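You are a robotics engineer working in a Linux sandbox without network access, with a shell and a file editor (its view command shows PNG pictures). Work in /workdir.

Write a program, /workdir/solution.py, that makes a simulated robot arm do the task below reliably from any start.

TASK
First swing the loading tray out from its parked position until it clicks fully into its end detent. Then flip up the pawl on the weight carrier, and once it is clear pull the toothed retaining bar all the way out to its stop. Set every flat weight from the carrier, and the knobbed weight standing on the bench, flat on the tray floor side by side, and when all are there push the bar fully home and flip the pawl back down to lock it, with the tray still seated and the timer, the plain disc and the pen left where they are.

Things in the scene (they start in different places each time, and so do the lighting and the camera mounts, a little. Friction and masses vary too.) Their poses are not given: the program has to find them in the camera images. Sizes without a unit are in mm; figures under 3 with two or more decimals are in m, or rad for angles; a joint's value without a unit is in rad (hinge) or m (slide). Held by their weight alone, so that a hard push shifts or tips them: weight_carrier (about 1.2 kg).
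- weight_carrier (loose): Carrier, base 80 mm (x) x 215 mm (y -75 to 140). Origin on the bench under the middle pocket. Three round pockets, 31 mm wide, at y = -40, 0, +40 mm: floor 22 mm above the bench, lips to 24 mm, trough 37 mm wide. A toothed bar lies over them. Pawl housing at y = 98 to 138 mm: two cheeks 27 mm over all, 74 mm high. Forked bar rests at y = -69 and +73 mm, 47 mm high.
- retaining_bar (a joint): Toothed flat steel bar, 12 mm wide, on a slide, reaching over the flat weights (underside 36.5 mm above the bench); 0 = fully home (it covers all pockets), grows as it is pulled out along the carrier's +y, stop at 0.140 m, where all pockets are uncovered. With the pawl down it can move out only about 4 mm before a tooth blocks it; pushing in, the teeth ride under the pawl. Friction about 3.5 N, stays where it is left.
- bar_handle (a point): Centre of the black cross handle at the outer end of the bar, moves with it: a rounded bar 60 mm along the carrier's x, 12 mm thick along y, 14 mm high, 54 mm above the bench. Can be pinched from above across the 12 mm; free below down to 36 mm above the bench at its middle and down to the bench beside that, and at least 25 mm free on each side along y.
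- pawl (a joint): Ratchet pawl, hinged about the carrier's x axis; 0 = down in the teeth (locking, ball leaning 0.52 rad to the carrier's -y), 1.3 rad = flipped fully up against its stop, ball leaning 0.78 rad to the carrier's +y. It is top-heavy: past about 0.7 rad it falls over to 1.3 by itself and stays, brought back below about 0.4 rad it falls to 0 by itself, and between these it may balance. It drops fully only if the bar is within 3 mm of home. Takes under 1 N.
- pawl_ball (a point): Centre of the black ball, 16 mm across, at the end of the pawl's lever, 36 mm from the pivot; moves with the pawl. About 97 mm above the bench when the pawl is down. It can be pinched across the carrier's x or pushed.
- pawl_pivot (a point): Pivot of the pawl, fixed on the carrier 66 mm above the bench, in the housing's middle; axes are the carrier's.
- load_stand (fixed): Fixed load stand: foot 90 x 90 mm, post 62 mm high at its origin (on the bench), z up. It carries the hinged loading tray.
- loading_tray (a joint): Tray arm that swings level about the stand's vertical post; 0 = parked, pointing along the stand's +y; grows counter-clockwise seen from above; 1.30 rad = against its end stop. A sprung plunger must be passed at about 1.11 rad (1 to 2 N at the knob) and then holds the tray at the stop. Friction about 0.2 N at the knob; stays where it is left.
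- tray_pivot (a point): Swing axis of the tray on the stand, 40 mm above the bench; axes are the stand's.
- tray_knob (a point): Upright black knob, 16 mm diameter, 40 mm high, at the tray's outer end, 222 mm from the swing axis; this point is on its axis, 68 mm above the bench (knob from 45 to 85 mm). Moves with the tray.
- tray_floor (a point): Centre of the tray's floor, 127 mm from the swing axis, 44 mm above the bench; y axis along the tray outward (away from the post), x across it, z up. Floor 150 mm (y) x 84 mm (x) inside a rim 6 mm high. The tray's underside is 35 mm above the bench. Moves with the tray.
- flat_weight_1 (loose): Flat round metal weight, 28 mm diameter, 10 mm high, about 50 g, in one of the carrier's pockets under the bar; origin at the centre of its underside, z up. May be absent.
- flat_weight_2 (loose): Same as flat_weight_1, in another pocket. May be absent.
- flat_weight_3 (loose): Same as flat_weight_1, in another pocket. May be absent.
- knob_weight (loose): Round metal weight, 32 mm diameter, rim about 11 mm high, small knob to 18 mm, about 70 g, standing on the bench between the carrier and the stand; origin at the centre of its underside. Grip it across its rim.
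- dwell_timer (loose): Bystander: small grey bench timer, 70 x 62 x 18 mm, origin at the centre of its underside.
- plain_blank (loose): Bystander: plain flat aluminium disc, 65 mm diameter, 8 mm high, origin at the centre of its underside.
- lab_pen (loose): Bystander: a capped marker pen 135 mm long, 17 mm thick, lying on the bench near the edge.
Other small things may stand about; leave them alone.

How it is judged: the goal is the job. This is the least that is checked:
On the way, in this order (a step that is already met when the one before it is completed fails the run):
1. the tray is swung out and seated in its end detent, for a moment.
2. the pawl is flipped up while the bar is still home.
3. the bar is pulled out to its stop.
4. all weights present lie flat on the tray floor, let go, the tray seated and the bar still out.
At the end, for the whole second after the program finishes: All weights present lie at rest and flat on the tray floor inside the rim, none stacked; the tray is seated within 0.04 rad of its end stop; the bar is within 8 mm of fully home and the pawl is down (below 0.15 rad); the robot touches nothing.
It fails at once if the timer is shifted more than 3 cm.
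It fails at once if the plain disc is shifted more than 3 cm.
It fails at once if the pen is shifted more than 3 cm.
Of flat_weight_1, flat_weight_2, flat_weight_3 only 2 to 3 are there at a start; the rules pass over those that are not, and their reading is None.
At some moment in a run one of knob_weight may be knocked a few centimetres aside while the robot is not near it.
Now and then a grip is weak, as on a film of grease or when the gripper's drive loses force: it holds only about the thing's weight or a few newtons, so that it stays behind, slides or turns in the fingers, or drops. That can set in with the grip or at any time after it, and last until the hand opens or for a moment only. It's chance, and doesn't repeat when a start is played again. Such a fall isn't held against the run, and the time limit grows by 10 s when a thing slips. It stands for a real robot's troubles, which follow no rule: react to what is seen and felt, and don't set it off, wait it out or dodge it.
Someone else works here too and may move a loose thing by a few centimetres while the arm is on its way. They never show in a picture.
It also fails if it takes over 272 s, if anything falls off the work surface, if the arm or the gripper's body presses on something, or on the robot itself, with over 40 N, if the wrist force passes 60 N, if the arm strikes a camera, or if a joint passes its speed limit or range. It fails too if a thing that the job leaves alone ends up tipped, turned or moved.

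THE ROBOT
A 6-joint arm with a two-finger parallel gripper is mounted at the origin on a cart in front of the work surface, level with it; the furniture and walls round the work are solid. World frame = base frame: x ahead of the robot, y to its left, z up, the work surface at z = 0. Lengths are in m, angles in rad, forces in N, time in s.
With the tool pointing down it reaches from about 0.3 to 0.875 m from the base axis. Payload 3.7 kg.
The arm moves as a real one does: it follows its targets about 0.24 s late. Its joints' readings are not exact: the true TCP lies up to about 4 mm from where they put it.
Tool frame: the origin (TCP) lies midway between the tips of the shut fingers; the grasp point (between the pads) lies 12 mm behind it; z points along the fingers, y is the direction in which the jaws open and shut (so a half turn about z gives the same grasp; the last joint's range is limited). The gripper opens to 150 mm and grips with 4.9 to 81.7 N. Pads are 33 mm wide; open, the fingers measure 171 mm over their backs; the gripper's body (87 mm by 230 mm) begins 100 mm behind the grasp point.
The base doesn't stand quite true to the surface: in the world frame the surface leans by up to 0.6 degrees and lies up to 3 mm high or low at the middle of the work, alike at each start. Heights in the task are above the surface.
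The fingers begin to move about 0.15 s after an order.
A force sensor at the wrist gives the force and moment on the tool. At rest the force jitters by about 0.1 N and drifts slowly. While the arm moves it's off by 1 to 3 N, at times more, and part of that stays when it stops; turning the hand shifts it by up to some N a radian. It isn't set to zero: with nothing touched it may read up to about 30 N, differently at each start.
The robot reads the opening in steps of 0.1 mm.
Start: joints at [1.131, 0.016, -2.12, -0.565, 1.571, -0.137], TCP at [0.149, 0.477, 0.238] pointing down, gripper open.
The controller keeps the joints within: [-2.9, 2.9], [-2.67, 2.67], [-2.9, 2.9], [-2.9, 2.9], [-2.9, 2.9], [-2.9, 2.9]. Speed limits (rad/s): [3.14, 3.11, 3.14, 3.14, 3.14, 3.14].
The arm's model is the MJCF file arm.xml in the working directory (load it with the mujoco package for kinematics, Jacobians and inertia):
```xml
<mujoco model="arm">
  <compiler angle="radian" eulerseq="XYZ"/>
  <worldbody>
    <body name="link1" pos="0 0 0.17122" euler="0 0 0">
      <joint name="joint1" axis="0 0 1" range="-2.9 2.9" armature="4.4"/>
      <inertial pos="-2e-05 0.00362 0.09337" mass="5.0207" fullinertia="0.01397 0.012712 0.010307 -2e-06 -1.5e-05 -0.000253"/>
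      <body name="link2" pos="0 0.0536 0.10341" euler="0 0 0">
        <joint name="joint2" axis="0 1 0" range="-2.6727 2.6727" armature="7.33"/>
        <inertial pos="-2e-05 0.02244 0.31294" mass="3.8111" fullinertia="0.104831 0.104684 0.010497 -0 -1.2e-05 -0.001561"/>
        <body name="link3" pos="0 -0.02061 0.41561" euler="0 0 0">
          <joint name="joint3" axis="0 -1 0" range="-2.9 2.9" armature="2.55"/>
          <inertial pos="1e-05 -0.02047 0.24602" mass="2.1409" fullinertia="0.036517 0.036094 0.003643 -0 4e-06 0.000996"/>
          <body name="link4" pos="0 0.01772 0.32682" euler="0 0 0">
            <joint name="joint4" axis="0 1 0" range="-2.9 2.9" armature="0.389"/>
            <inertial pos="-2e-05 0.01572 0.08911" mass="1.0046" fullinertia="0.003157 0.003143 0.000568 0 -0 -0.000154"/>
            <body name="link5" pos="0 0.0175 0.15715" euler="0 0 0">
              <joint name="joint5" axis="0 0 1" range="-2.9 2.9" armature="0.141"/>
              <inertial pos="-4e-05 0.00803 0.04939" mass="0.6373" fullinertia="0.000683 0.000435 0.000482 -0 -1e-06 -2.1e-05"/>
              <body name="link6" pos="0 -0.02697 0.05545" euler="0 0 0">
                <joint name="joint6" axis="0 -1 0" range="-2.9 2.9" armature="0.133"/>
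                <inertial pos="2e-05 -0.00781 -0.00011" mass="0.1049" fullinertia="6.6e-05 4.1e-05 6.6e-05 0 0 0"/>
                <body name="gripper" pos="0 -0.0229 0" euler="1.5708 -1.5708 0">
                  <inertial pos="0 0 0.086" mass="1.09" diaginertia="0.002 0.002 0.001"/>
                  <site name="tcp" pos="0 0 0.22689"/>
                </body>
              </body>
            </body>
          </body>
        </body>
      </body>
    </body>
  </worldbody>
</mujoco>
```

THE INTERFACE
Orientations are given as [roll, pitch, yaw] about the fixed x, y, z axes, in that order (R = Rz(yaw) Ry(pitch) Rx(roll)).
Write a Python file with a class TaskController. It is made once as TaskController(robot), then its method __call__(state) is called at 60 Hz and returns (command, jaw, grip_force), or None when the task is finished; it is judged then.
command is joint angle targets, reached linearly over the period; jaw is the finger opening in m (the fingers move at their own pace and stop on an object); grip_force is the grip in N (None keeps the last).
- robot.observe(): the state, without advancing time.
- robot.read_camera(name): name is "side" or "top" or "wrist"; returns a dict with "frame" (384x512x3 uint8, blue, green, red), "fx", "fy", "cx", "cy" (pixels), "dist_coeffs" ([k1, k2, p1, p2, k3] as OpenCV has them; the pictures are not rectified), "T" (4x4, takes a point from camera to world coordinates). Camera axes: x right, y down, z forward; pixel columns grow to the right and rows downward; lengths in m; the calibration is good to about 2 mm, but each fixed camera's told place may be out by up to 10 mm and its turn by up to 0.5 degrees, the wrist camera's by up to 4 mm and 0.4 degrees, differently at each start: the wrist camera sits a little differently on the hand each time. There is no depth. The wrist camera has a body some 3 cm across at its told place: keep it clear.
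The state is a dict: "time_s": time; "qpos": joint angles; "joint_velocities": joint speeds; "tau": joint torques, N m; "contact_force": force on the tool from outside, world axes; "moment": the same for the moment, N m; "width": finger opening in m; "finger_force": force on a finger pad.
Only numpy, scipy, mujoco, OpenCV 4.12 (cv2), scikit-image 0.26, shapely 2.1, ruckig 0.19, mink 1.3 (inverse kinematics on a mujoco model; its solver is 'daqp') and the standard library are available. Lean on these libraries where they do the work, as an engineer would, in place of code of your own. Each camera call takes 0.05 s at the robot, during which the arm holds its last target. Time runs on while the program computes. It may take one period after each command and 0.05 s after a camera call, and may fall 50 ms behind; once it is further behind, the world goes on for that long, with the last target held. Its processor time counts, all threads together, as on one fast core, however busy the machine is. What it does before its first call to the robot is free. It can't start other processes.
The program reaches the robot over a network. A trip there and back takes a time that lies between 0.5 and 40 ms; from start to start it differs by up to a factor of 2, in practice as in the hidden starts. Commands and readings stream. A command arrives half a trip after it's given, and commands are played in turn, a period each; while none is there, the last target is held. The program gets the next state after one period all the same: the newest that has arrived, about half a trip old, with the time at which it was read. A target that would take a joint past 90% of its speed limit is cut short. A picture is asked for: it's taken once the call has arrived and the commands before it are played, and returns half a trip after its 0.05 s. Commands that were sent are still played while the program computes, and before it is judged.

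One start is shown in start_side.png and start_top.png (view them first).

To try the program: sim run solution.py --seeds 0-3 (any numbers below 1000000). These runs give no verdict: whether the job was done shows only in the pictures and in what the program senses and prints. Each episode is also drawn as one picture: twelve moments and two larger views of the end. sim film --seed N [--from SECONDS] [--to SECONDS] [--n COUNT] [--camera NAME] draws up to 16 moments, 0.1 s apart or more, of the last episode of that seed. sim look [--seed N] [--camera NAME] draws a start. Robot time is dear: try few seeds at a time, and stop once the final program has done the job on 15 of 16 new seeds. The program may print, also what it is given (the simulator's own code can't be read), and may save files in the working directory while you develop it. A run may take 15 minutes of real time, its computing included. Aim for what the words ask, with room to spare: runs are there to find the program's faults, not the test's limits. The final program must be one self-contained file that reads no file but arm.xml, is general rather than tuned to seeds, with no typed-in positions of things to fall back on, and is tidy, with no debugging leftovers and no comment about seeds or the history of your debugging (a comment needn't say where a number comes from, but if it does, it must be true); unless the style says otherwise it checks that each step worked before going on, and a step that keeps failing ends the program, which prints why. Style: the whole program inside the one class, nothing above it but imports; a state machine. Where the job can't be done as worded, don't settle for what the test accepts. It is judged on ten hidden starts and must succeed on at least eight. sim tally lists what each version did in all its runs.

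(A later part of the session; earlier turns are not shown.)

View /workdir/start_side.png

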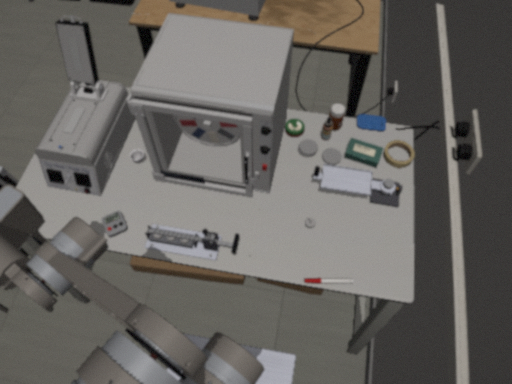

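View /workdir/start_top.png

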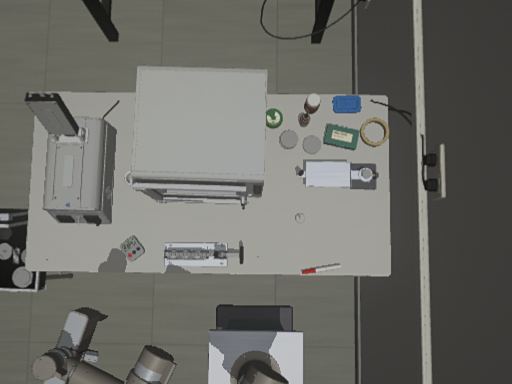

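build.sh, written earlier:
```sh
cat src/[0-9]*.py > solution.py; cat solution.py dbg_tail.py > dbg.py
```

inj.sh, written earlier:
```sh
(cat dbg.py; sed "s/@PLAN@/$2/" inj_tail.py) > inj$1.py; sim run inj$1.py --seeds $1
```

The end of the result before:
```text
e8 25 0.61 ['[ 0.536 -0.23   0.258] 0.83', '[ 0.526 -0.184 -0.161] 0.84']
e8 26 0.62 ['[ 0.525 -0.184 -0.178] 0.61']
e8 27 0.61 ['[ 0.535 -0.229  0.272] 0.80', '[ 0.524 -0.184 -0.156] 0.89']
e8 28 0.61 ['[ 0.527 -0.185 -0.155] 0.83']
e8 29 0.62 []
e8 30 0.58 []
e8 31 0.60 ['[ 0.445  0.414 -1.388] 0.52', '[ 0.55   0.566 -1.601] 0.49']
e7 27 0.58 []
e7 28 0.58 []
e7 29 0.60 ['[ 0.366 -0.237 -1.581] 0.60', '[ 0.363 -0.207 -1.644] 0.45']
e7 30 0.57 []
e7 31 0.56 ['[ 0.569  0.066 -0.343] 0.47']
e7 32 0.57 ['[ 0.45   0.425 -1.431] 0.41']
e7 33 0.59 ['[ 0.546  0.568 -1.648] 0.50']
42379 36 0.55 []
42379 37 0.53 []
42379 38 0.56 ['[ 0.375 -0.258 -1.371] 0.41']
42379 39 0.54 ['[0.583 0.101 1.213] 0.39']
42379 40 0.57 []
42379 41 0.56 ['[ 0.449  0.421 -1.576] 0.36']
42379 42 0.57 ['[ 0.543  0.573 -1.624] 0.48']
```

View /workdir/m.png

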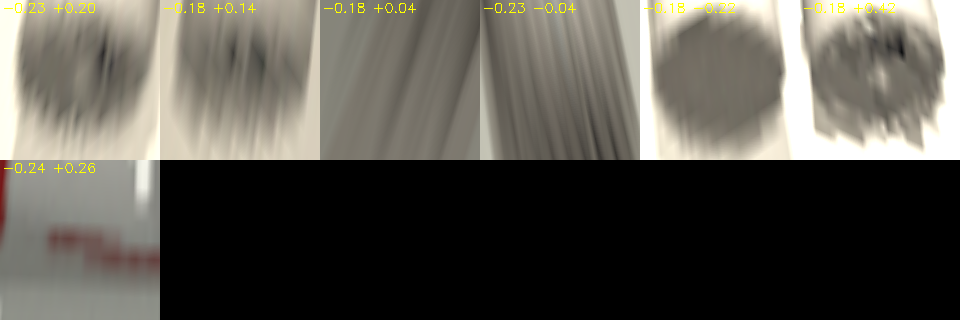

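```bash
cd /workdir; python3 - <<'E'
from ed import *
rep('''            for weight in self._loose_weights((yield from self._look()), likely):''','''            view = yield from self._look()
            for weight in self._loose_weights(view, likely):''')
rep('''                    doubtful.append(weight)
''','''                    doubtful.append(weight)
            self.weight = self._upright_weight(view, likely) if "flat" in self._missing_kinds() else None
            if self.weight:
                return "topple"
''')
rep("    def _approach(self):",'''    def _topple(self):
        """Tips over a flat weight that has come to stand on its edge, so that its printed face is up."""
        self._attempt(4, "a weight is still standing on its edge")
        pose = self.weight["pose"]
        yaw = self._nearest(pose[self.YAW], 0.0)
        side = np.sign(self._to_local(pose, self._open_bench())[1])
        yield from self._travel(self._checked(self._viewpoint(self._to_world(pose, [0, 0.1 * side, 0]), yaw, 0.13)))
        view = yield from self._look()
        upright = self._find_upright(view, pose[:3], 0.008)
        if upright["score"] < 0.55:
            return "search"
        if not self._printed(view, upright["pose"], side):
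            side = -side
        if self._tallest_near(self._to_world(pose, [0, 0.022 * side, 0]), 0.02) > pose[2] + 0.012:
            side = -side
        start, end = (self._checked(np.r_[self._to_world(pose, [0, side * y, z]), yaw])
                      for y, z in ((0.022, 0.016), (-0.002, 0.028)))      # rising, so that it tips and doesn't slide
        self.jaw = 0.0
        yield from self._travel(self._above(start))
        yield from self._set_jaw(0.0)
        yield from self._descend(start + [0, 0, 0.016, 0])
        yield from self._follow([*self._creep(self.hand, start, 0.015), *self._creep(start, end, 0.025)], 6.0)
        yield from self._settle()
        self.lost_at = pose[:3]
        return "search"

    def _approach(self):''')
rep('''        handle = self._to_world(self.carrier, [0, self.HANDLE_Y + self.BAR_OUT, 0])
        between = 0.7 * handle + 0.3 * self.stand[:3] + [0.04, 0, 0]
''','''        between = self._open_bench()
''')
rep("    def _above(",'''    def _open_bench(self):
        """The middle of the free bench between the carrier and the stand."""
        handle = self._to_world(self.carrier, [0, self.HANDLE_Y + self.BAR_OUT, 0])
        return 0.7 * handle + 0.3 * self.stand[:3] + [0.04, 0, 0]

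    def _behind_carrier(self):
        """The space of the tall equipment, with a margin round it."""
        return shapely.box(*(self.landmark + [0.115, -0.31]), *(self.landmark + [0.6, 0.6]))

    def _checked(self, hand):
        if self._hand_outline(hand).intersects(self._behind_carrier().buffer(-0.038)):
            raise self.GaveUp("a weight lies too close to the equipment behind the carrier")
        return hand

    def _above(''')
rep("        behind = shapely.box(*(self.landmark + [0.115, -0.31]), *(self.landmark + [0.6, 0.6]))\n        tried = self._tried_yaws(weight)\n","        behind, tried = self._behind_carrier(), self._tried_yaws(weight)\n")
between("        if self._hand_outline(grasp).intersects","    def _way_out","        return self._checked(grasp)\n\n")
rep('''"search": self._search_bench,
            "approach": self._approach, "grip": self._grip_weight, "carry": self._carry, "place": self._place,
            "inspect tray": self._inspect_tray, "push bar"''','''"search": self._search_bench,
            "topple": self._topple, "approach": self._approach, "grip": self._grip_weight,
            "carry": self._carry, "place": self._place, "inspect tray": self._inspect_tray,
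            "push bar"''')
between("                if self._tallest_near(place, 0.001) < bench",'        if "flat" in self._missing_kinds():\n            for level','''                x, y, _ = self._to_local(self.carrier, place)
                under_bar = abs(x) < 0.05 and 0.16 < y < 0.36
                if under_bar or (self._tallest_near(place, 0.001) < bench
                                 and not shadow.contains(shapely.Point(at_tray_level[:2]))):
                    found.append(dict(weight, uneven=base.distance(shapely.Point(place[:2])) < 0.013))
''')
rep("        eye = self._camera(view)[:3, 3]\n        for kind","        base = self._outline(self.carrier, -0.04, 0.04, -0.075, 0.14)\n        eye = self._camera(view)[:3, 3]\n        for kind")
s=open('src/2_skills.py').read().replace("shadow = self._outline","tray = self._outline").replace("shadow.contains","tray.contains");open('src/2_skills.py','w').write(s)
rep("    def _gap(",'''    def _upright_weight(self, view, around):
        """A flat weight that stands on its edge on the free bench, or None."""
        tiles = [np.r_[around[:2] + [x, y], self._bench_level(around)] for x in (-0.06, 0.06) for y in (-0.12, 0, 0.12)]
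        found = [self._find_upright(view, tile, 0.06) for tile in tiles]
        return next((weight for weight in self._distinct(found) if weight["score"] > 0.7
                     and self._tallest_near(weight["pose"], 0.012) < weight["pose"][2]), None)

    def _gap(''')
rep("    def _agreement(",'''    def _printed(self, view, pose, side):
        """Whether that face of a weight on its edge carries the print: the underside is plain."""
        x, z = np.meshgrid(*[np.linspace(-0.008, 0.008, 17)] * 2)
        face = self._to_world(pose, np.dstack([x, 0 * x + side * self.HEIGHT["flat"] / 2, z + self.RADIUS["flat"]]))
        shades = self._sample(view["image"], self._project(view, self._camera(view), face)).mean(2)[np.hypot(x, z) <= 0.008]
        return np.percentile(shades, 2) < 0.92 * np.median(shades)

    def _agreement(''')
E
sh build.sh; cat dbg.py under_tail.py > under.py
sim run under.py --seeds 4 > o1 & sh inj.sh 8 "{1:4.3,2:4.15}" > o2 & wait; cat o1 o2;  for f in $(ls -tr d/*.txt|tail -2); do echo $f; awk '$1>118' $f | grep -vE "shot|_shape|choose" | cut -c1-150; done
```

```text
seed 4: ran (175.03 s, 11.87 s of it while the program computed)
  peaks (forces smoothed over 0.04 s; joint_speed as a share of its limit): {'wrist_N': 19.8, 'joint_speed': 0.63}
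  printed:
    log 42379
    Finished: 4 weights on the tray, bar home, pawl down.
    carrier [ 0.4427  0.2435 -3.1439 -0.0002 -0.0093] from [0.4393 0.2478] stand [ 0.6709 -0.3593 -0.0269  1.2939] {'not all weights are on the tray': 5, 'the pockets are not empty': 3}
seed 4 drawn, picture: /workdir/pics/film_18_4.png
1 run
seed 8: ran (214.82 s, 16.47 s of it while the program computed)
  peaks (forces smoothed over 0.04 s; joint_speed as a share of its limit): {'wrist_N': 18.59, 'joint_speed': 0.64}; upsets: ['knob_weight was moved 16 mm at 15.7 s', 'knob_weight knocked at 26.7 s']
  printed:
    log 88102
    The weight slipped out of the hand.
    The weight slipped out of the hand.
    Finished: 4 weights on the tray, bar home, pawl down.
    carrier [ 0.4221  0.2916 -3.0643 -0.0005 -0.0057] from [0.4178 0.2717] stand [ 0.6829 -0.3588  0.007   1.2951] {'the pockets are not empty': 4, 'not all weights are on the tray': 6, 'the bar is not home': 2}
seed 8 drawn, picture: /workdir/pics/film_19_8.png
1 run
d/42379.txt
 122.7 ==> place
 126.2   feel True left 7.6 mm [ 0.524  -0.2933  0.0506  1.2661] F [-0.9 -0.5  2.3] w 26.7
 126.7 ==> inspect tray
 128.5   w flat [ 0.576  -0.3498  0.0501] 0.87 [ 0.5878 -0.3132  0.0501] 0.80 [ 0.5244 -0.293   0.0501] 0.80
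 128.5   w knobbed [ 0.5773 -0.3475  0.0501] 0.57
 130.0 ==> search
 131.8   w knobbed [ 0.5184 -0.3138  0.0039] 0.83 [ 0.472  -0.0889  0.0039] 0.74
 131.8 ==> approach
 133.9   w knobbed [ 0.4725 -0.087   0.0039] 0.71
 133.9 ==> grip
 137.7   feel True left 2.7 mm [ 0.4726 -0.087   0.0016 -0.2   ] F [-8.6  4.2 15.5] w 45.9
 140.2 ==> carry
 142.6 ==> place
 146.3   feel True left 7.1 mm [ 0.5126 -0.3295  0.0485  1.2668] F [-0.1 -0.5  1.4] w 30.6
 146.8 ==> inspect tray
 148.6   w flat [ 0.576  -0.3499  0.0501] 0.84 [ 0.5878 -0.3133  0.0501] 0.82 [ 0.512  -0.332   0.0501] 0.75 [ 0.5243 -0.2929  0.0501] 0.73
 148.6   w knobbed [ 0.5122 -0.3316  0.0501] 0.85
 150.1 ==> push bar
 163.7 ==> push bar
 165.8 ==> lower pawl
 172.4 ==> lower pawl
 173.4 ==> park
 173.7 ==> done
d/88102.txt
 123.0 ==> search
 125.0   w flat [ 0.5255 -0.2077  0.003 ] 0.81 [ 0.5595 -0.1189  0.003 ] 0.68 [ 0.5642 -0.2016  0.003 ] 0.67
 125.0   w knobbed [ 0.5279 -0.2079  0.003 ] 0.60 [ 0.5603 -0.1194  0.003 ] 0.58 [ 0.5623 -0.201   0.003 ] 0.51
 125.0 ==> approach
 127.3   w flat [ 0.5258 -0.2069  0.003 ] 0.84
 127.3   w knobbed [ 0.527  -0.2046  0.003 ] 0.53
 127.3 ==> grip
 130.8   feel True left 4.3 mm [ 0.5258 -0.2069  0.0023  0.4   ] F [-6.9  4.4 11.5] w 42.0
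 132.6 ==> carry
 134.7 ==> place
 138.1   feel True left 8.5 mm [ 0.5873 -0.3521  0.0485  1.3005] F [ 0.3 -0.2  2. ] w 26.9
 138.6 ==> inspect tray
 140.4   w flat [ 0.588  -0.3522  0.0488] 0.88 [ 0.5989 -0.3151  0.0488] 0.83
 140.4   w knobbed [ 0.5874 -0.3494  0.0488] 0.77
 141.9 ==> search
 143.7   w flat [ 0.5643 -0.2016  0.003 ] 0.72 [ 0.5595 -0.1184  0.003 ] 0.70
 143.7   w knobbed [ 0.5603 -0.1193  0.003 ] 0.63 [ 0.5626 -0.2007  0.003 ] 0.53
 143.7 ==> approach
 146.2   w flat [ 0.5627 -0.2016  0.003 ] 0.83
 146.2 ==> grip
 149.3   feel True left 4.2 mm [ 0.5627 -0.2016  0.0022  0.4   ] F [-6.4  3.8 10.2] w 42.0
 151.2 ==> carry
 153.3 ==> place
 156.7   feel True left 8.3 mm [ 0.5338 -0.2978  0.0482  1.301 ] F [-0.1 -0.3  1.7] w 26.9
 157.2 ==> inspect tray
 159.0   w flat [ 0.5879 -0.3522  0.0488] 0.88 [ 0.5988 -0.3151  0.0488] 0.85 [ 0.5339 -0.2978  0.0488] 0.73
 159.0   w knobbed [ 0.5875 -0.3493  0.0488] 0.75
 160.5 ==> search
 162.3   w knobbed [ 0.5603 -0.1193  0.003 ] 0.61
 162.3 ==> approach
 164.8   w knobbed [ 0.5594 -0.1181  0.003 ] 0.88
 164.8 ==> grip
 168.0   feel True left 3.5 mm [ 0.5595 -0.1181  0.0015  0.6001] F [-7.9  3.9 12.3] w 45.9
 169.8 ==> carry
 172.2 ==> place
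 175.6   feel True left 8.4 mm [ 0.5237 -0.3343  0.0484  1.3012] F [-0.2 -0.2  1.4] w 30.0
 176.1 ==> inspect tray
 177.9   w flat [ 0.5879 -0.3522  0.0488] 0.89 [ 0.5988 -0.3152  0.0488] 0.85 [ 0.5338 -0.2978  0.0488] 0.75 [ 0.5236 -0.3349  0.0488] 0.74
 177.9   w knobbed [ 0.524  -0.335   0.0488] 0.89 [ 0.5873 -0.3494  0.0488] 0.74 [ 0.5958 -0.3161  0.0488] 0.56
 179.3 ==> push bar
 193.6 ==> push bar
 203.4 ==> push bar
 205.5 ==> lower pawl
 212.2 ==> lower pawl
 213.3 ==> park
 213.5 ==> done
```

```bash
cd /workdir; grep _carrier d/88102.txt | tail -6;grep _carrier d/88102.txt | sed -n 8,9p; python3 lg.py 88102 184.5 192.5 12; echo; python3 lg.py 88102 41 50 20;python3 - <<'E'
from off import *
a=load('88102')[0]
f=lambda s,x:min(s,key=lambda v:abs(v['t']-x))
mont([draw(v) for v in (f(a,8.2),f(a,213))],2)
E
```

View /workdir/m.png

```text
 111.8   fit _carrier_shape [ 0.4203  0.2686 -0.0002  0.0089 -0.0045 -3.0494  0.1399  1.282 ]  0.95
 181.8   fit _carrier_shape [ 0.4192  0.2674 -0.0007  0.0089 -0.0045 -3.049   0.1395  1.2762]  0.95
 195.6   fit _carrier_shape [ 0.4199  0.2877 -0.001   0.0089 -0.0045 -3.0569  0.0153  1.2991]  0.92
 205.5   fit _carrier_shape [ 0.4221  0.2916 -0.001   0.0089 -0.0045 -3.0642 -0.0006  1.3125]  0.91
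 206.2   fit _carrier_shape [ 0.4222  0.2916 -0.0009  0.0089 -0.0045 -3.0643 -0.0005  1.3155]  0.91
 213.3   fit _carrier_shape [ 0.4221  0.2916 -0.001   0.0089 -0.0045 -3.0643 -0.0005 -0.0057]  0.90
  39.0   fit _carrier_shape [ 0.4176  0.2715 -0.0017  0.0089 -0.0045 -3.0459 -0.0006  1.315 ]  0.93
  52.7   fit _carrier_shape [ 0.4193  0.2675 -0.0021  0.0089 -0.0045 -3.0491  0.1399  1.282 ]  0.94
184.51 push bar cmd 444.9 -61.1 48.2 0.09 act 445.0 -61.0 50.2 F -0.1 0.0 0.1 w 26.0 ff 0.0
184.71 push bar cmd 444.9 -61.1 48.2 0.09 act 445.3 -61.1 49.2 F 0.0 0.1 0.0 w 26.0 ff 0.0
184.91 push bar cmd 444.9 -61.1 48.2 0.09 act 445.1 -61.1 48.6 F 0.0 0.0 0.2 w 25.3 ff 0.0
185.11 push bar cmd 444.9 -61.1 48.2 0.09 act 445.0 -61.0 48.4 F -0.6 1.4 2.2 w 11.6 ff 70.0
185.31 push bar cmd 444.9 -61.1 48.1 0.09 act 445.0 -61.0 48.4 F -0.7 1.4 3.1 w 11.6 ff 70.0
185.51 push bar cmd 444.9 -61.1 47.9 0.09 act 445.0 -61.0 48.2 F -0.8 1.4 3.6 w 11.7 ff 70.0
185.71 push bar cmd 444.9 -61.1 47.8 0.09 act 445.0 -61.1 48.0 F -0.8 1.1 3.9 w 11.7 ff 70.0
185.91 push bar cmd 444.9 -60.8 47.7 0.09 act 445.0 -61.1 47.9 F -1.1 1.0 4.2 w 11.7 ff 70.0
186.11 push bar cmd 444.6 -57.5 47.5 0.09 act 445.0 -61.2 47.8 F -0.9 -0.1 4.7 w 11.7 ff 70.0
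186.31 push bar cmd 444.0 -50.9 47.4 0.09 act 445.0 -59.5 48.0 F -0.8 -3.8 5.8 w 11.7 ff 70.0
186.51 push bar cmd 443.3 -43.9 47.2 0.09 act 444.8 -54.1 48.0 F 0.2 -3.7 5.9 w 11.7 ff 70.0
186.71 push bar cmd 442.7 -37.0 47.1 0.09 act 444.2 -47.4 47.8 F 0.4 -3.9 6.5 w 11.7 ff 70.0
186.91 push bar cmd 442.0 -30.0 46.9 0.09 act 443.6 -40.5 47.6 F 0.2 -4.0 6.5 w 11.7 ff 70.0
187.11 push bar cmd 441.4 -23.0 46.8 0.09 act 443.1 -33.6 47.5 F 0.6 -3.9 7.1 w 11.7 ff 70.0
187.31 push bar cmd 440.7 -16.1 46.6 0.09 act 442.5 -26.6 47.4 F 0.2 -4.3 7.7 w 11.7 ff 70.0
187.51 push bar cmd 440.1 -9.1 46.4 0.09 act 441.9 -19.6 47.3 F 0.1 -3.8 7.6 w 11.7 ff 70.0
187.71 push bar cmd 439.4 -2.1 46.3 0.09 act 441.4 -12.7 47.3 F -0.1 -4.5 8.5 w 11.7 ff 70.0
187.91 push bar cmd 438.8 4.9 46.1 0.09 act 440.8 -5.7 47.2 F -0.5 -4.2 8.9 w 11.7 ff 70.0
188.11 push bar cmd 438.1 11.8 45.9 0.09 act 440.3 1.3 47.2 F 0.2 -4.3 9.1 w 11.7 ff 70.0
188.31 push bar cmd 437.5 18.8 45.8 0.09 act 439.8 8.3 47.1 F -0.1 -4.4 9.5 w 11.7 ff 70.0
188.51 push bar cmd 436.8 25.8 45.6 0.09 act 439.2 15.2 47.0 F -0.5 -4.2 10.7 w 11.7 ff 70.0
188.71 push bar cmd 436.2 32.7 45.5 0.09 act 438.6 22.2 46.9 F 0.0 -4.0 11.3 w 11.7 ff 70.0
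188.91 push bar cmd 435.5 39.7 45.3 0.09 act 438.1 29.2 46.8 F -1.0 -4.1 12.1 w 11.7 ff 70.0
189.11 push bar cmd 434.9 46.7 45.2 0.09 act 437.6 36.2 46.8 F -1.2 -4.5 13.2 w 11.7 ff 70.0
189.31 push bar cmd 434.2 53.6 45.1 0.09 act 437.0 43.2 46.7 F -1.1 -4.5 14.9 w 11.7 ff 70.0
189.51 push bar cmd 433.6 60.6 45.1 0.09 act 436.4 50.2 46.8 F -0.0 -4.1 15.1 w 11.7 ff 70.0
189.71 push bar cmd 432.9 67.6 45.0 0.09 act 435.8 57.2 46.8 F 0.6 -4.3 16.5 w 11.7 ff 70.0
189.91 push bar cmd 432.5 72.6 45.0 0.09 act 435.2 64.1 46.9 F -0.0 -4.3 16.8 w 11.7 ff 70.0
190.11 push bar cmd 432.4 73.9 45.1 0.09 act 434.8 69.4 47.0 F -0.5 -3.9 17.0 w 11.7 ff 70.0
190.31 push bar cmd 432.4 73.9 45.1 0.09 act 434.6 71.7 47.0 F -0.5 -3.7 16.7 w 11.7 ff 70.0
190.51 push bar cmd 432.3 74.1 45.1 0.09 act 434.6 72.3 47.0 F -0.7 -3.6 16.9 w 11.7 ff 70.0
190.71 push bar cmd 432.2 75.5 45.2 0.09 act 434.5 72.7 47.0 F -0.7 -3.6 17.0 w 11.7 ff 70.0
190.91 push bar cmd 432.1 76.9 45.2 0.09 act 434.5 73.8 47.0 F -0.9 -3.9 16.9 w 11.7 ff 70.0
191.11 push bar cmd 432.0 78.3 45.2 0.09 act 434.3 75.1 47.0 F -0.3 -3.8 17.3 w 11.7 ff 70.0
191.31 push bar cmd 431.8 79.6 45.3 0.09 act 434.2 76.5 47.1 F -0.5 -3.8 17.0 w 11.7 ff 70.0
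191.51 push bar cmd 431.7 81.0 45.3 0.09 act 434.1 77.9 47.1 F -0.4 -3.8 17.2 w 11.7 ff 70.0
191.71 push bar cmd 431.6 82.4 45.3 0.09 act 434.0 79.2 47.1 F -0.5 -3.8 17.2 w 11.7 ff 70.0
191.91 push bar cmd 431.4 83.8 45.4 0.09 act 433.9 80.6 47.1 F -0.2 -3.7 17.1 w 11.7 ff 70.0
192.11 push bar cmd 431.3 84.8 45.4 0.09 act 433.8 82.0 47.1 F 0.0 -3.5 17.1 w 11.7 ff 70.0
192.31 push bar cmd 431.3 84.8 45.4 0.09 act 433.7 83.0 47.1 F -0.0 -3.6 17.0 w 11.7 ff 70.0

41.01 pull bar cmd 430.9 82.6 52.6 0.10 act 432.0 82.8 81.9 F -0.0 0.4 -0.1 w 26.0 ff 0.0
41.34 pull bar cmd 430.9 82.6 46.0 0.10 act 430.5 82.7 50.5 F -0.5 0.0 -0.9 w 26.0 ff 0.0
41.67 pull bar cmd 430.9 82.6 46.0 0.10 act 431.3 82.6 47.0 F -0.0 0.2 0.1 w 26.0 ff 0.0
42.01 pull bar cmd 430.9 82.6 46.0 0.10 act 431.0 82.7 46.2 F -1.0 0.2 1.8 w 11.7 ff 70.0
42.34 pull bar cmd 430.9 82.6 45.4 0.10 act 431.1 82.6 46.1 F -3.5 0.0 7.0 w 11.7 ff 70.0
42.67 pull bar cmd 430.9 82.6 45.0 0.10 act 431.5 82.6 46.0 F -4.0 0.0 11.4 w 11.7 ff 70.0
43.01 pull bar cmd 431.1 80.2 44.9 0.10 act 431.7 82.6 45.9 F -4.7 1.7 13.8 w 11.7 ff 70.0
43.34 pull bar cmd 432.1 69.5 44.8 0.10 act 432.4 78.2 45.9 F -4.0 3.8 13.0 w 11.7 ff 70.0
43.67 pull bar cmd 433.3 57.9 44.8 0.10 act 433.4 67.6 45.8 F -4.7 3.6 13.7 w 11.7 ff 70.0
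44.01 pull bar cmd 434.4 46.3 44.8 0.10 act 434.5 56.1 45.6 F -4.0 4.2 12.7 w 11.7 ff 70.0
44.34 pull bar cmd 435.5 34.7 44.9 0.10 act 435.5 44.5 45.5 F -3.3 3.8 11.9 w 11.7 ff 70.0
44.67 pull bar cmd 436.6 23.0 44.9 0.10 act 436.5 32.9 45.5 F -2.4 3.9 10.6 w 11.7 ff 70.0
45.01 pull bar cmd 437.7 11.4 44.8 0.10 act 437.4 21.3 45.6 F -1.7 3.7 9.2 w 11.7 ff 70.0
45.34 pull bar cmd 438.8 -0.2 44.7 0.10 act 438.4 9.7 45.5 F -1.6 3.9 7.8 w 11.7 ff 70.0
45.67 pull bar cmd 440.0 -11.8 44.7 0.10 act 439.5 -1.9 45.3 F -1.7 4.4 7.4 w 11.7 ff 70.0
46.01 pull bar cmd 441.1 -23.4 44.7 0.10 act 440.5 -13.5 45.2 F -1.6 3.8 7.6 w 11.7 ff 70.0
46.34 pull bar cmd 442.2 -35.0 44.6 0.10 act 441.5 -25.1 45.1 F -1.9 3.8 6.8 w 11.7 ff 70.0
46.67 pull bar cmd 443.3 -46.6 44.6 0.10 act 442.6 -36.7 45.0 F -1.1 4.5 6.6 w 11.7 ff 70.0
47.01 pull bar cmd 443.9 -53.3 44.6 0.10 act 443.6 -47.5 44.9 F -1.5 3.7 6.0 w 11.7 ff 70.0
47.34 pull bar cmd 443.9 -53.4 44.5 0.10 act 443.9 -51.8 44.9 F -1.3 3.4 6.0 w 11.7 ff 70.0
47.67 pull bar cmd 444.1 -54.9 44.4 0.10 act 444.0 -52.5 44.8 F -1.4 3.4 6.0 w 11.7 ff 70.0
48.01 pull bar cmd 444.3 -57.2 44.4 0.10 act 444.2 -54.4 44.7 F -1.4 3.5 6.0 w 11.7 ff 70.0
48.34 pull bar cmd 444.5 -59.5 44.3 0.10 act 444.4 -56.7 44.7 F -1.5 3.5 6.0 w 11.7 ff 70.0
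48.67 pull bar cmd 444.7 -61.3 44.3 0.10 act 444.8 -59.0 44.7 F -0.6 3.6 5.7 w 11.7 ff 70.0
49.01 pull bar cmd 444.9 -59.9 45.3 0.10 act 444.9 -60.1 44.6 F -0.4 2.7 6.1 w 11.7 ff 70.0
49.34 pull bar cmd 444.9 -59.9 46.6 0.10 act 444.8 -59.9 45.2 F -0.2 2.5 5.5 w 11.7 ff 70.0
49.67 pull bar cmd 444.9 -59.9 47.4 0.10 act 444.6 -59.8 46.5 F -0.0 3.3 2.8 w 12.0 ff 15.0
```

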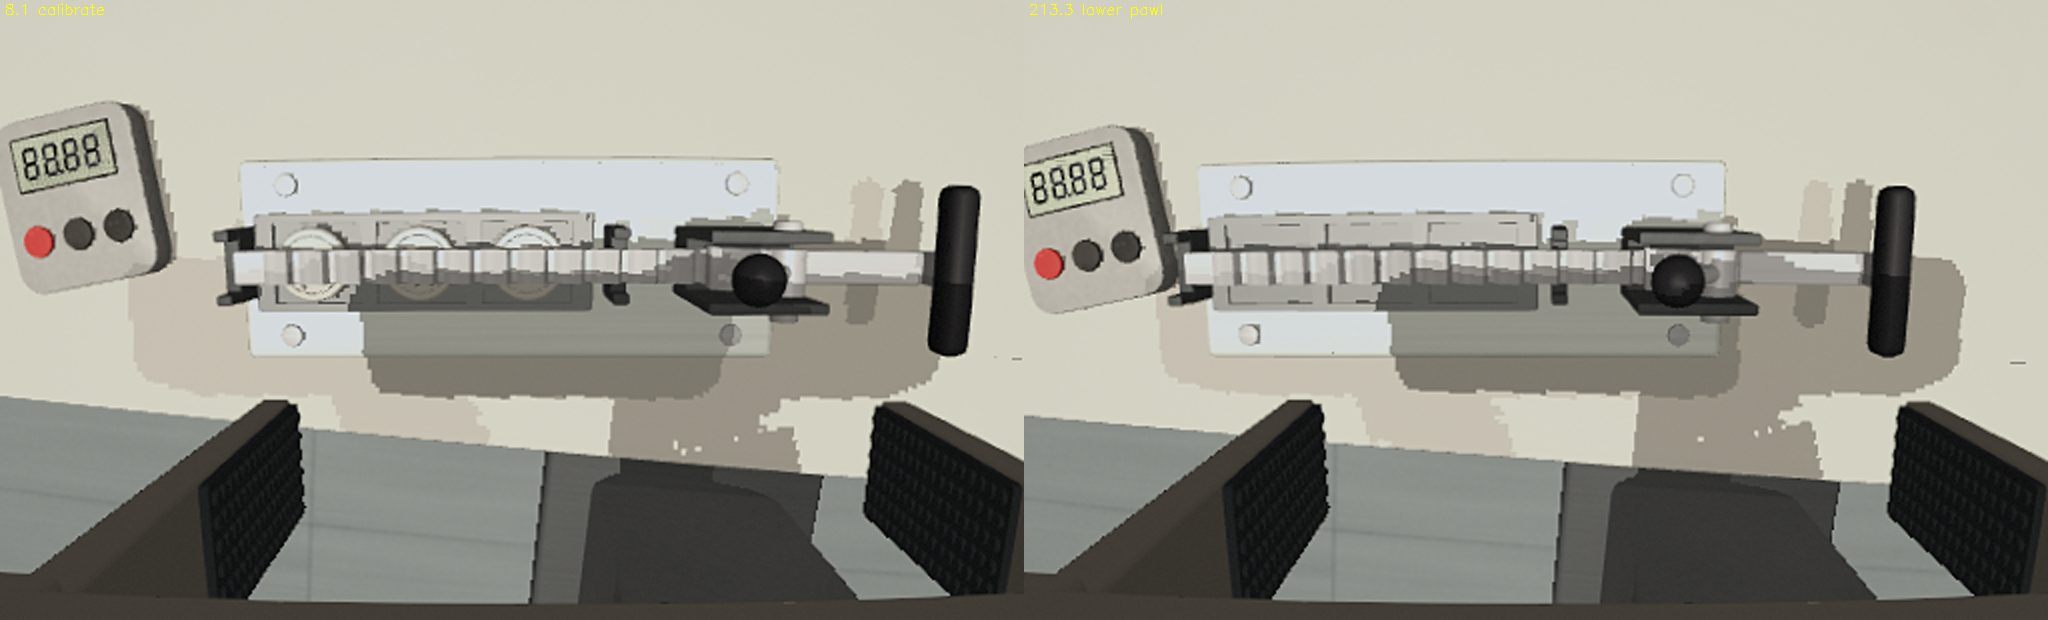

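```bash
cd /workdir; python3 - <<'E'
from ed import *
rep("BEAR_DOWN = (16.0, 7.0)","BEAR_DOWN = (16.0, 8.5)")
rep("MAX_SINK = 0.003 ","MAX_SINK = 0.004 ")
rep('''        self._attempt(4, "the bar is not home")
        yield from self._slide_bar(0.0)
''','''        self._attempt(7, "the bar is not home")
        drift = self._to_local(self.carrier, np.r_[self.landmark, self.carrier[2]])[1]
        slid = drift - self.drift if self.drift is not None else 0.0
        if self.drift is None or slid > 0.008:
            self.drift = drift - slid
            yield from self._slide_bar(max(self.carrier[self.BAR] - 0.018, 0.0), draw_back=slid)
        else:
            yield from self._slide_bar(0.0)
''')
between("        drift = self._to_local","        return \"push bar\"",'''        first = self.push_origin is None
        if first:
            self.push_origin = self.carrier[:3].copy()
        slid = self._to_local(self.carrier, self.push_origin)[1]
        if first or slid > 0.008:
            yield from self._slide_bar(max(self.carrier[self.BAR] - 0.018, 0.0), draw_back=slid)
        else:
            yield from self._slide_bar(0.0)
''')
rep("    def _push_bar(self):\n",'''    def _push_bar(self):
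        """Pushes the bar home: in short strokes until the carrier is seen to stay put, as things stand behind it."""
''')
rep("        self.total = 0 ","        self.push_origin = None                 # where it stood before the bar was pushed\n        self.total = 0 ")
rep('''    def _slide_bar(self, goal):
        """Grips the handle and slides the bar to a stop."""''','''    def _slide_bar(self, goal, draw_back=0.0):
        """Grips the handle, draws the carrier back if it has slid, and slides the bar."""''')
between("            near = goal - way * min(0.004","            self.carrier[self.BAR] = self._bar_under",'''            yield from self._move(at(start + draw_back), pace=self.SLOW)
            self.carrier[:3] = self._to_world(self.carrier, [0, draw_back, 0])
            stroke = [start]
            while (goal - stroke[-1]) * way > 0.004:
                stroke.append(stroke[-1] + way * np.interp(stroke[-1], (0.06, 0.12), (0.035, 0.013)) * self.PERIOD)
            beyond = {0.0: -0.007, self.BAR_OUT: 0.004}.get(goal, 0.0)
            yield from self._drag([at(bar) for bar in stroke], self._creep(at(stroke[-1]), at(goal + beyond), 0.007))
''')
rep("path = [stroke[0]] * 40 + stroke + settling","path = [stroke[0]] * 70 + stroke + [stroke[-1]] * 20")
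rep("        settling = [stroke[-1]] * 20\n","")
rep("2e-4 * (wanted","2.4e-4 * (wanted")
rep("        handle meanwhile. If","        handle meanwhile, as far as the leverage allows. If")
rep("allows. If that force is lost, the grip is slipping and the move is broken off.","allows. If that force is lost, the grip is slipping\n        and the move is broken off.")
rep("0.08 * (weight[\"kind\"]","0.05 * (weight[\"kind\"]")
E
sh build.sh; cat > edge_tail.py <<'E'

Base3=TaskController
class TaskController(Base3):
    """test harness: lets the first two weights fall on the outside of the tray's rim"""
    n=0
    def _place(s):
        s.n+=1
        if s.n>2: return (yield from super()._place())
        p=s._to_world(s._floor_pose(),[(.052,.055)[s.n-1],(-.02,.05)[s.n-1],0])
        yield from s._move(s._above(np.r_[p,s.hand[3]])); yield from s._settle(); yield from s._set_jaw(.04)
        s.lost_at=p
        return "inspect tray"
E
cat dbg.py edge_tail.py > edge.py; sim run edge.py --seeds 8; awk '$1>112' d/88102.txt | grep -vE "shot|_tray_shape|choose|upright" | cut -c1-150
```

```text
seed 8: ran (222.58 s, 32.52 s of it while the program computed)
  peaks (forces smoothed over 0.04 s; joint_speed as a share of its limit): {'wrist_N': 41.42, 'joint_speed': 0.64}; upsets: ['knob_weight was moved 16 mm at 15.7 s', 'knob_weight knocked at 26.6 s']
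  printed:
    log 88102
    Unexpected contact in state 'search'.
    Unexpected contact in state 'back off'.
    Giving up in state 'search': a weight is nowhere to be seen after 1 tries.
    carrier [ 0.4203  0.2687 -3.0491  0.1399  1.2834] from [0.4178 0.2717] stand [ 0.6829 -0.3587  0.007   1.2949] {'the pockets are not empty': 3, 'not all weights are on the tray': 6, 'the hand is still running into things': 2, 'a weight is nowhere to be seen': 2}
seed 8 drawn, picture: /workdir/pics/film_20_8.png
1 run
 112.7 ==> search
 114.5   w flat [ 0.5567 -0.1189  0.0035] 0.52
 114.5   w knobbed [ 0.556  -0.1214  0.0035] 0.45
 114.5 ==> topple
 122.1 ==> search
 123.8 ==> back off
 125.7 ==> back off
 126.9 ==> search
 128.2   w flat [ 0.6052 -0.2344  0.003 ] 0.82 [ 0.5596 -0.1188  0.003 ] 0.71 [ 0.5241 -0.2707  0.003 ] 0.67
 128.2   w knobbed [ 0.6033 -0.2326  0.003 ] 0.68 [ 0.5603 -0.1192  0.003 ] 0.62 [ 0.5227 -0.2717  0.003 ] 0.62
 128.2 ==> approach
 130.6   w flat [ 0.6042 -0.2333  0.003 ] 0.86
 130.6 ==> grip
 134.1   feel True left 4.3 mm [ 0.6043 -0.2333  0.0023  0.4   ] F [-7.1  4.2 10.9] w 42.0
 135.9 ==> carry
 138.0 ==> place
 141.4   feel True left 8.5 mm [ 0.5873 -0.352   0.0485  1.301 ] F [ 0.2 -0.5  1.8] w 26.9
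 141.9 ==> inspect tray
 143.7   w flat [ 0.588  -0.352   0.0488] 0.89 [ 0.597  -0.3147  0.0488] 0.84
 143.7   w knobbed [ 0.5875 -0.3491  0.0488] 0.75
 145.2 ==> search
 147.0   w flat [ 0.5596 -0.1189  0.003 ] 0.70 [ 0.5241 -0.2707  0.003 ] 0.68
 147.0   w knobbed [ 0.5587 -0.1174  0.003 ] 0.66 [ 0.5246 -0.2726  0.003 ] 0.52
 147.0 ==> approach
 149.6   w knobbed [ 0.5594 -0.1182  0.003 ] 0.89
 149.6 ==> grip
 152.8   feel True left 3.6 mm [ 0.5595 -0.1182  0.0015  0.6   ] F [-5.7  2.2  8.5] w 45.9
 154.7 ==> carry
 156.8 ==> place
 160.3   feel True left 8.2 mm [ 0.5338 -0.2979  0.0481  1.3014] F [-0.1 -0.1  1.7] w 30.0
 160.8 ==> inspect tray
 162.6   w flat [ 0.5972 -0.3148  0.0488] 0.90 [ 0.588  -0.352   0.0488] 0.88 [ 0.5345 -0.2971  0.0488] 0.63
 162.6   w knobbed [ 0.534  -0.2981  0.0488] 0.76 [ 0.5876 -0.3492  0.0488] 0.70
 164.1 ==> search
 165.9   w flat [ 0.5241 -0.2707  0.003 ] 0.69
 167.9   w flat [ 0.5933 -0.3356  0.0035] 0.76 [ 0.5249 -0.2712  0.0035] 0.46
 170.2   w flat [ 0.536  -0.3025  0.0035] 0.50 [ 0.4628 -0.304   0.0035] 0.43
 175.1   w flat [0.4221 0.1182 0.0008] 0.45
 180.0 ==> approach
 182.9 ==> search
 184.6   w flat [0.4221 0.1182 0.0008] 0.42
 189.3   w flat [ 0.5241 -0.2707  0.003 ] 0.65
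 191.3   w flat [ 0.5936 -0.3353  0.0035] 0.72 [ 0.5251 -0.2712  0.0035] 0.48
 193.7   w flat [ 0.5359 -0.3026  0.0035] 0.47 [ 0.4628 -0.3039  0.0035] 0.44
 199.3 ==> inspect tray
 203.5   w flat [ 0.588  -0.352   0.0488] 0.88 [ 0.597  -0.3147  0.0488] 0.88 [ 0.5341 -0.2986  0.0488] 0.70
 203.5   w knobbed [ 0.5875 -0.3491  0.0488] 0.76 [ 0.5341 -0.2981  0.0488] 0.70
 204.9 ==> search
 206.7   w flat [ 0.5241 -0.2707  0.003 ] 0.67
 208.8   w flat [ 0.5936 -0.3359  0.0035] 0.74 [ 0.524  -0.2701  0.0035] 0.42
 211.1   w flat [ 0.5359 -0.3026  0.0035] 0.48
 220.4 ==> park
 221.3 ==> done
```

```bash
cd /workdir; python3 lg.py 88102 119.3 126 9; sim film --seed 8 --from 120.2 --to 123.5 --n 12 --camera wrist; cp pics/$(ls -t pics | head -1) w.png; python3 - <<'E'
from off import *
a=load('88102')[0]
f=lambda s,x:min(s,key=lambda v:abs(v['t']-x))
mont([draw(v) for v in (f(a,114.5),f(a,116.8),f(a,128.2),f(a,165.9))],2)
E
```

View /workdir/m.png

View /workdir/w.png

```text
119.32 topple cmd 532.8 -231.2 35.5 -0.23 act 532.5 -231.0 39.2 F -0.1 0.1 0.2 w 0.5 ff 0.0
119.47 topple cmd 532.8 -231.2 35.5 -0.23 act 533.0 -231.3 37.3 F -0.5 0.2 -0.1 w 0.5 ff 0.0
119.62 topple cmd 532.8 -231.2 35.5 -0.23 act 533.1 -231.3 36.5 F -0.2 0.3 -0.0 w 0.5 ff 0.0
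119.77 topple cmd 532.8 -231.2 33.5 -0.23 act 533.0 -231.3 36.0 F -0.2 0.4 -0.0 w 0.5 ff 0.0
119.92 topple cmd 532.8 -231.2 31.2 -0.23 act 533.0 -231.3 34.7 F -0.0 0.2 0.0 w 0.5 ff 0.0
120.07 topple cmd 532.8 -231.2 29.0 -0.23 act 532.8 -231.2 32.6 F 0.3 0.1 -0.2 w 0.5 ff 0.0
120.22 topple cmd 532.8 -231.2 26.7 -0.23 act 532.8 -231.2 30.4 F 0.0 -0.1 -0.2 w 0.5 ff 0.0
120.37 topple cmd 532.8 -231.2 24.5 -0.23 act 532.8 -231.2 28.2 F -0.6 0.3 -0.1 w 0.5 ff 0.0
120.52 topple cmd 532.8 -231.2 22.2 -0.23 act 532.8 -231.2 26.0 F -0.1 0.1 -0.1 w 0.5 ff 0.0
120.67 topple cmd 532.8 -231.2 20.0 -0.23 act 532.8 -231.2 23.7 F -0.1 0.2 -0.2 w 0.5 ff 0.0
120.82 topple cmd 532.3 -233.3 20.6 -0.23 act 532.8 -231.2 21.5 F -0.3 0.4 0.2 w 0.5 ff 0.0
120.97 topple cmd 531.6 -236.6 22.3 -0.23 act 532.2 -232.1 20.5 F -0.0 0.4 -0.3 w 0.5 ff 0.0
121.12 topple cmd 530.8 -239.8 23.9 -0.23 act 531.4 -234.5 20.6 F -0.2 0.3 -0.1 w 0.5 ff 0.0
121.27 topple cmd 530.0 -243.0 25.6 -0.23 act 530.9 -237.6 22.2 F 0.2 0.0 -0.1 w 0.5 ff 0.0
121.42 topple cmd 529.3 -246.3 27.2 -0.23 act 530.5 -240.9 24.3 F 0.2 0.0 -0.4 w 0.5 ff 0.0
121.57 topple cmd 528.5 -249.5 28.9 -0.23 act 529.8 -244.1 26.1 F 0.2 0.0 -0.3 w 0.5 ff 0.0
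121.72 topple cmd 527.8 -252.7 30.6 -0.23 act 529.0 -247.4 27.8 F 0.2 -0.1 -0.4 w 0.5 ff 0.0
121.87 topple cmd 527.3 -254.5 31.5 -0.23 act 528.3 -250.6 29.5 F -0.2 -0.0 0.0 w 0.5 ff 0.0
122.02 topple cmd 527.3 -254.5 31.5 -0.23 act 527.8 -253.1 30.8 F 0.3 0.5 0.1 w 0.5 ff 0.0
122.17 search cmd 527.3 -254.5 32.5 -0.23 act 527.5 -254.0 31.2 F -0.1 0.4 -0.1 w 0.5 ff 0.0
122.32 search cmd 527.3 -254.5 43.7 -0.23 act 527.4 -253.4 31.7 F 1.5 13.8 -1.2 w 8.8 ff 7.2
122.47 search cmd 528.3 -249.1 24.9 -0.23 act 529.5 -244.1 32.4 F 7.3 30.0 -3.0 w 27.7 ff 15.1
122.62 search cmd 528.3 -249.1 24.9 -0.23 act 530.6 -244.3 30.5 F -6.4 31.6 24.1 w 28.1 ff 15.0
122.77 search cmd 528.3 -249.1 24.9 -0.23 act 531.9 -243.7 28.8 F -4.7 31.3 24.9 w 29.8 ff 15.0
122.92 search cmd 528.3 -249.1 24.9 -0.23 act 532.3 -243.5 28.2 F -4.3 31.4 25.4 w 30.5 ff 15.1
123.07 search cmd 528.3 -249.1 24.9 -0.23 act 532.4 -243.4 28.0 F -4.3 31.5 25.7 w 30.8 ff 15.1
123.22 search cmd 528.3 -249.1 24.9 -0.23 act 532.5 -243.4 27.9 F -4.7 31.6 26.1 w 30.8 ff 15.1
123.37 search cmd 528.3 -249.1 24.9 -0.23 act 532.5 -243.4 27.9 F -4.8 31.7 26.3 w 30.8 ff 15.1
123.52 search cmd 528.3 -249.1 24.9 -0.23 act 532.5 -243.4 27.9 F -4.8 31.6 26.3 w 30.8 ff 15.1
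123.67 search cmd 528.3 -249.1 24.9 -0.23 act 532.5 -243.4 27.9 F -5.0 31.6 26.4 w 30.8 ff 15.1
123.82 search cmd 528.3 -249.1 24.9 -0.23 act 532.5 -243.4 27.9 F -4.9 31.7 26.4 w 30.8 ff 15.1
123.97 back off cmd 528.3 -249.1 24.9 -0.23 act 532.5 -243.4 27.9 F -4.9 31.6 26.4 w 30.8 ff 15.1
124.12 back off cmd 528.3 -249.1 24.9 -0.23 act 532.5 -243.4 27.9 F -5.0 31.6 26.4 w 30.8 ff 15.1
124.27 back off cmd 528.3 -249.1 24.9 -0.23 act 532.5 -243.4 27.9 F -4.9 31.5 26.5 w 30.8 ff 15.1
124.42 back off cmd 528.3 -249.1 30.4 -0.23 act 532.5 -243.4 27.9 F -4.9 31.6 26.4 w 30.8 ff 15.1
124.57 back off cmd 534.5 -239.6 22.8 -0.22 act 532.7 -241.1 28.8 F 18.5 26.4 -7.1 w 35.1 ff 15.1
124.72 back off cmd 534.5 -239.6 22.8 -0.22 act 533.4 -239.4 27.8 F -3.9 20.3 15.9 w 38.5 ff 9.6
124.87 back off cmd 534.5 -239.6 22.8 -0.22 act 534.4 -239.5 25.8 F -1.0 9.1 7.6 w 38.7 ff 4.3
125.02 back off cmd 534.5 -239.6 22.8 -0.22 act 534.8 -239.5 24.7 F -0.1 6.1 5.2 w 38.7 ff 2.8
125.17 back off cmd 534.5 -239.6 22.8 -0.22 act 534.9 -239.5 24.3 F -0.2 5.0 4.5 w 38.7 ff 2.4
125.32 back off cmd 534.5 -239.6 22.8 -0.22 act 535.0 -239.5 24.1 F 0.3 5.4 4.8 w 38.7 ff 2.6
125.47 back off cmd 534.5 -239.6 22.8 -0.22 act 535.0 -239.5 23.8 F 0.5 5.1 4.7 w 38.7 ff 2.5
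125.62 back off cmd 534.5 -239.6 22.8 -0.22 act 535.0 -239.5 23.6 F 0.8 5.3 5.0 w 38.7 ff 2.7
125.77 back off cmd 534.5 -239.6 22.8 -0.22 act 535.0 -239.6 23.6 F 0.9 5.3 5.4 w 38.7 ff 2.7
125.92 back off cmd 534.5 -239.6 22.8 -0.22 act 536.1 -236.5 23.3 F -4.4 23.3 17.2 w 45.4 ff 10.7
picture: /workdir/pics/part_4_8.png
```

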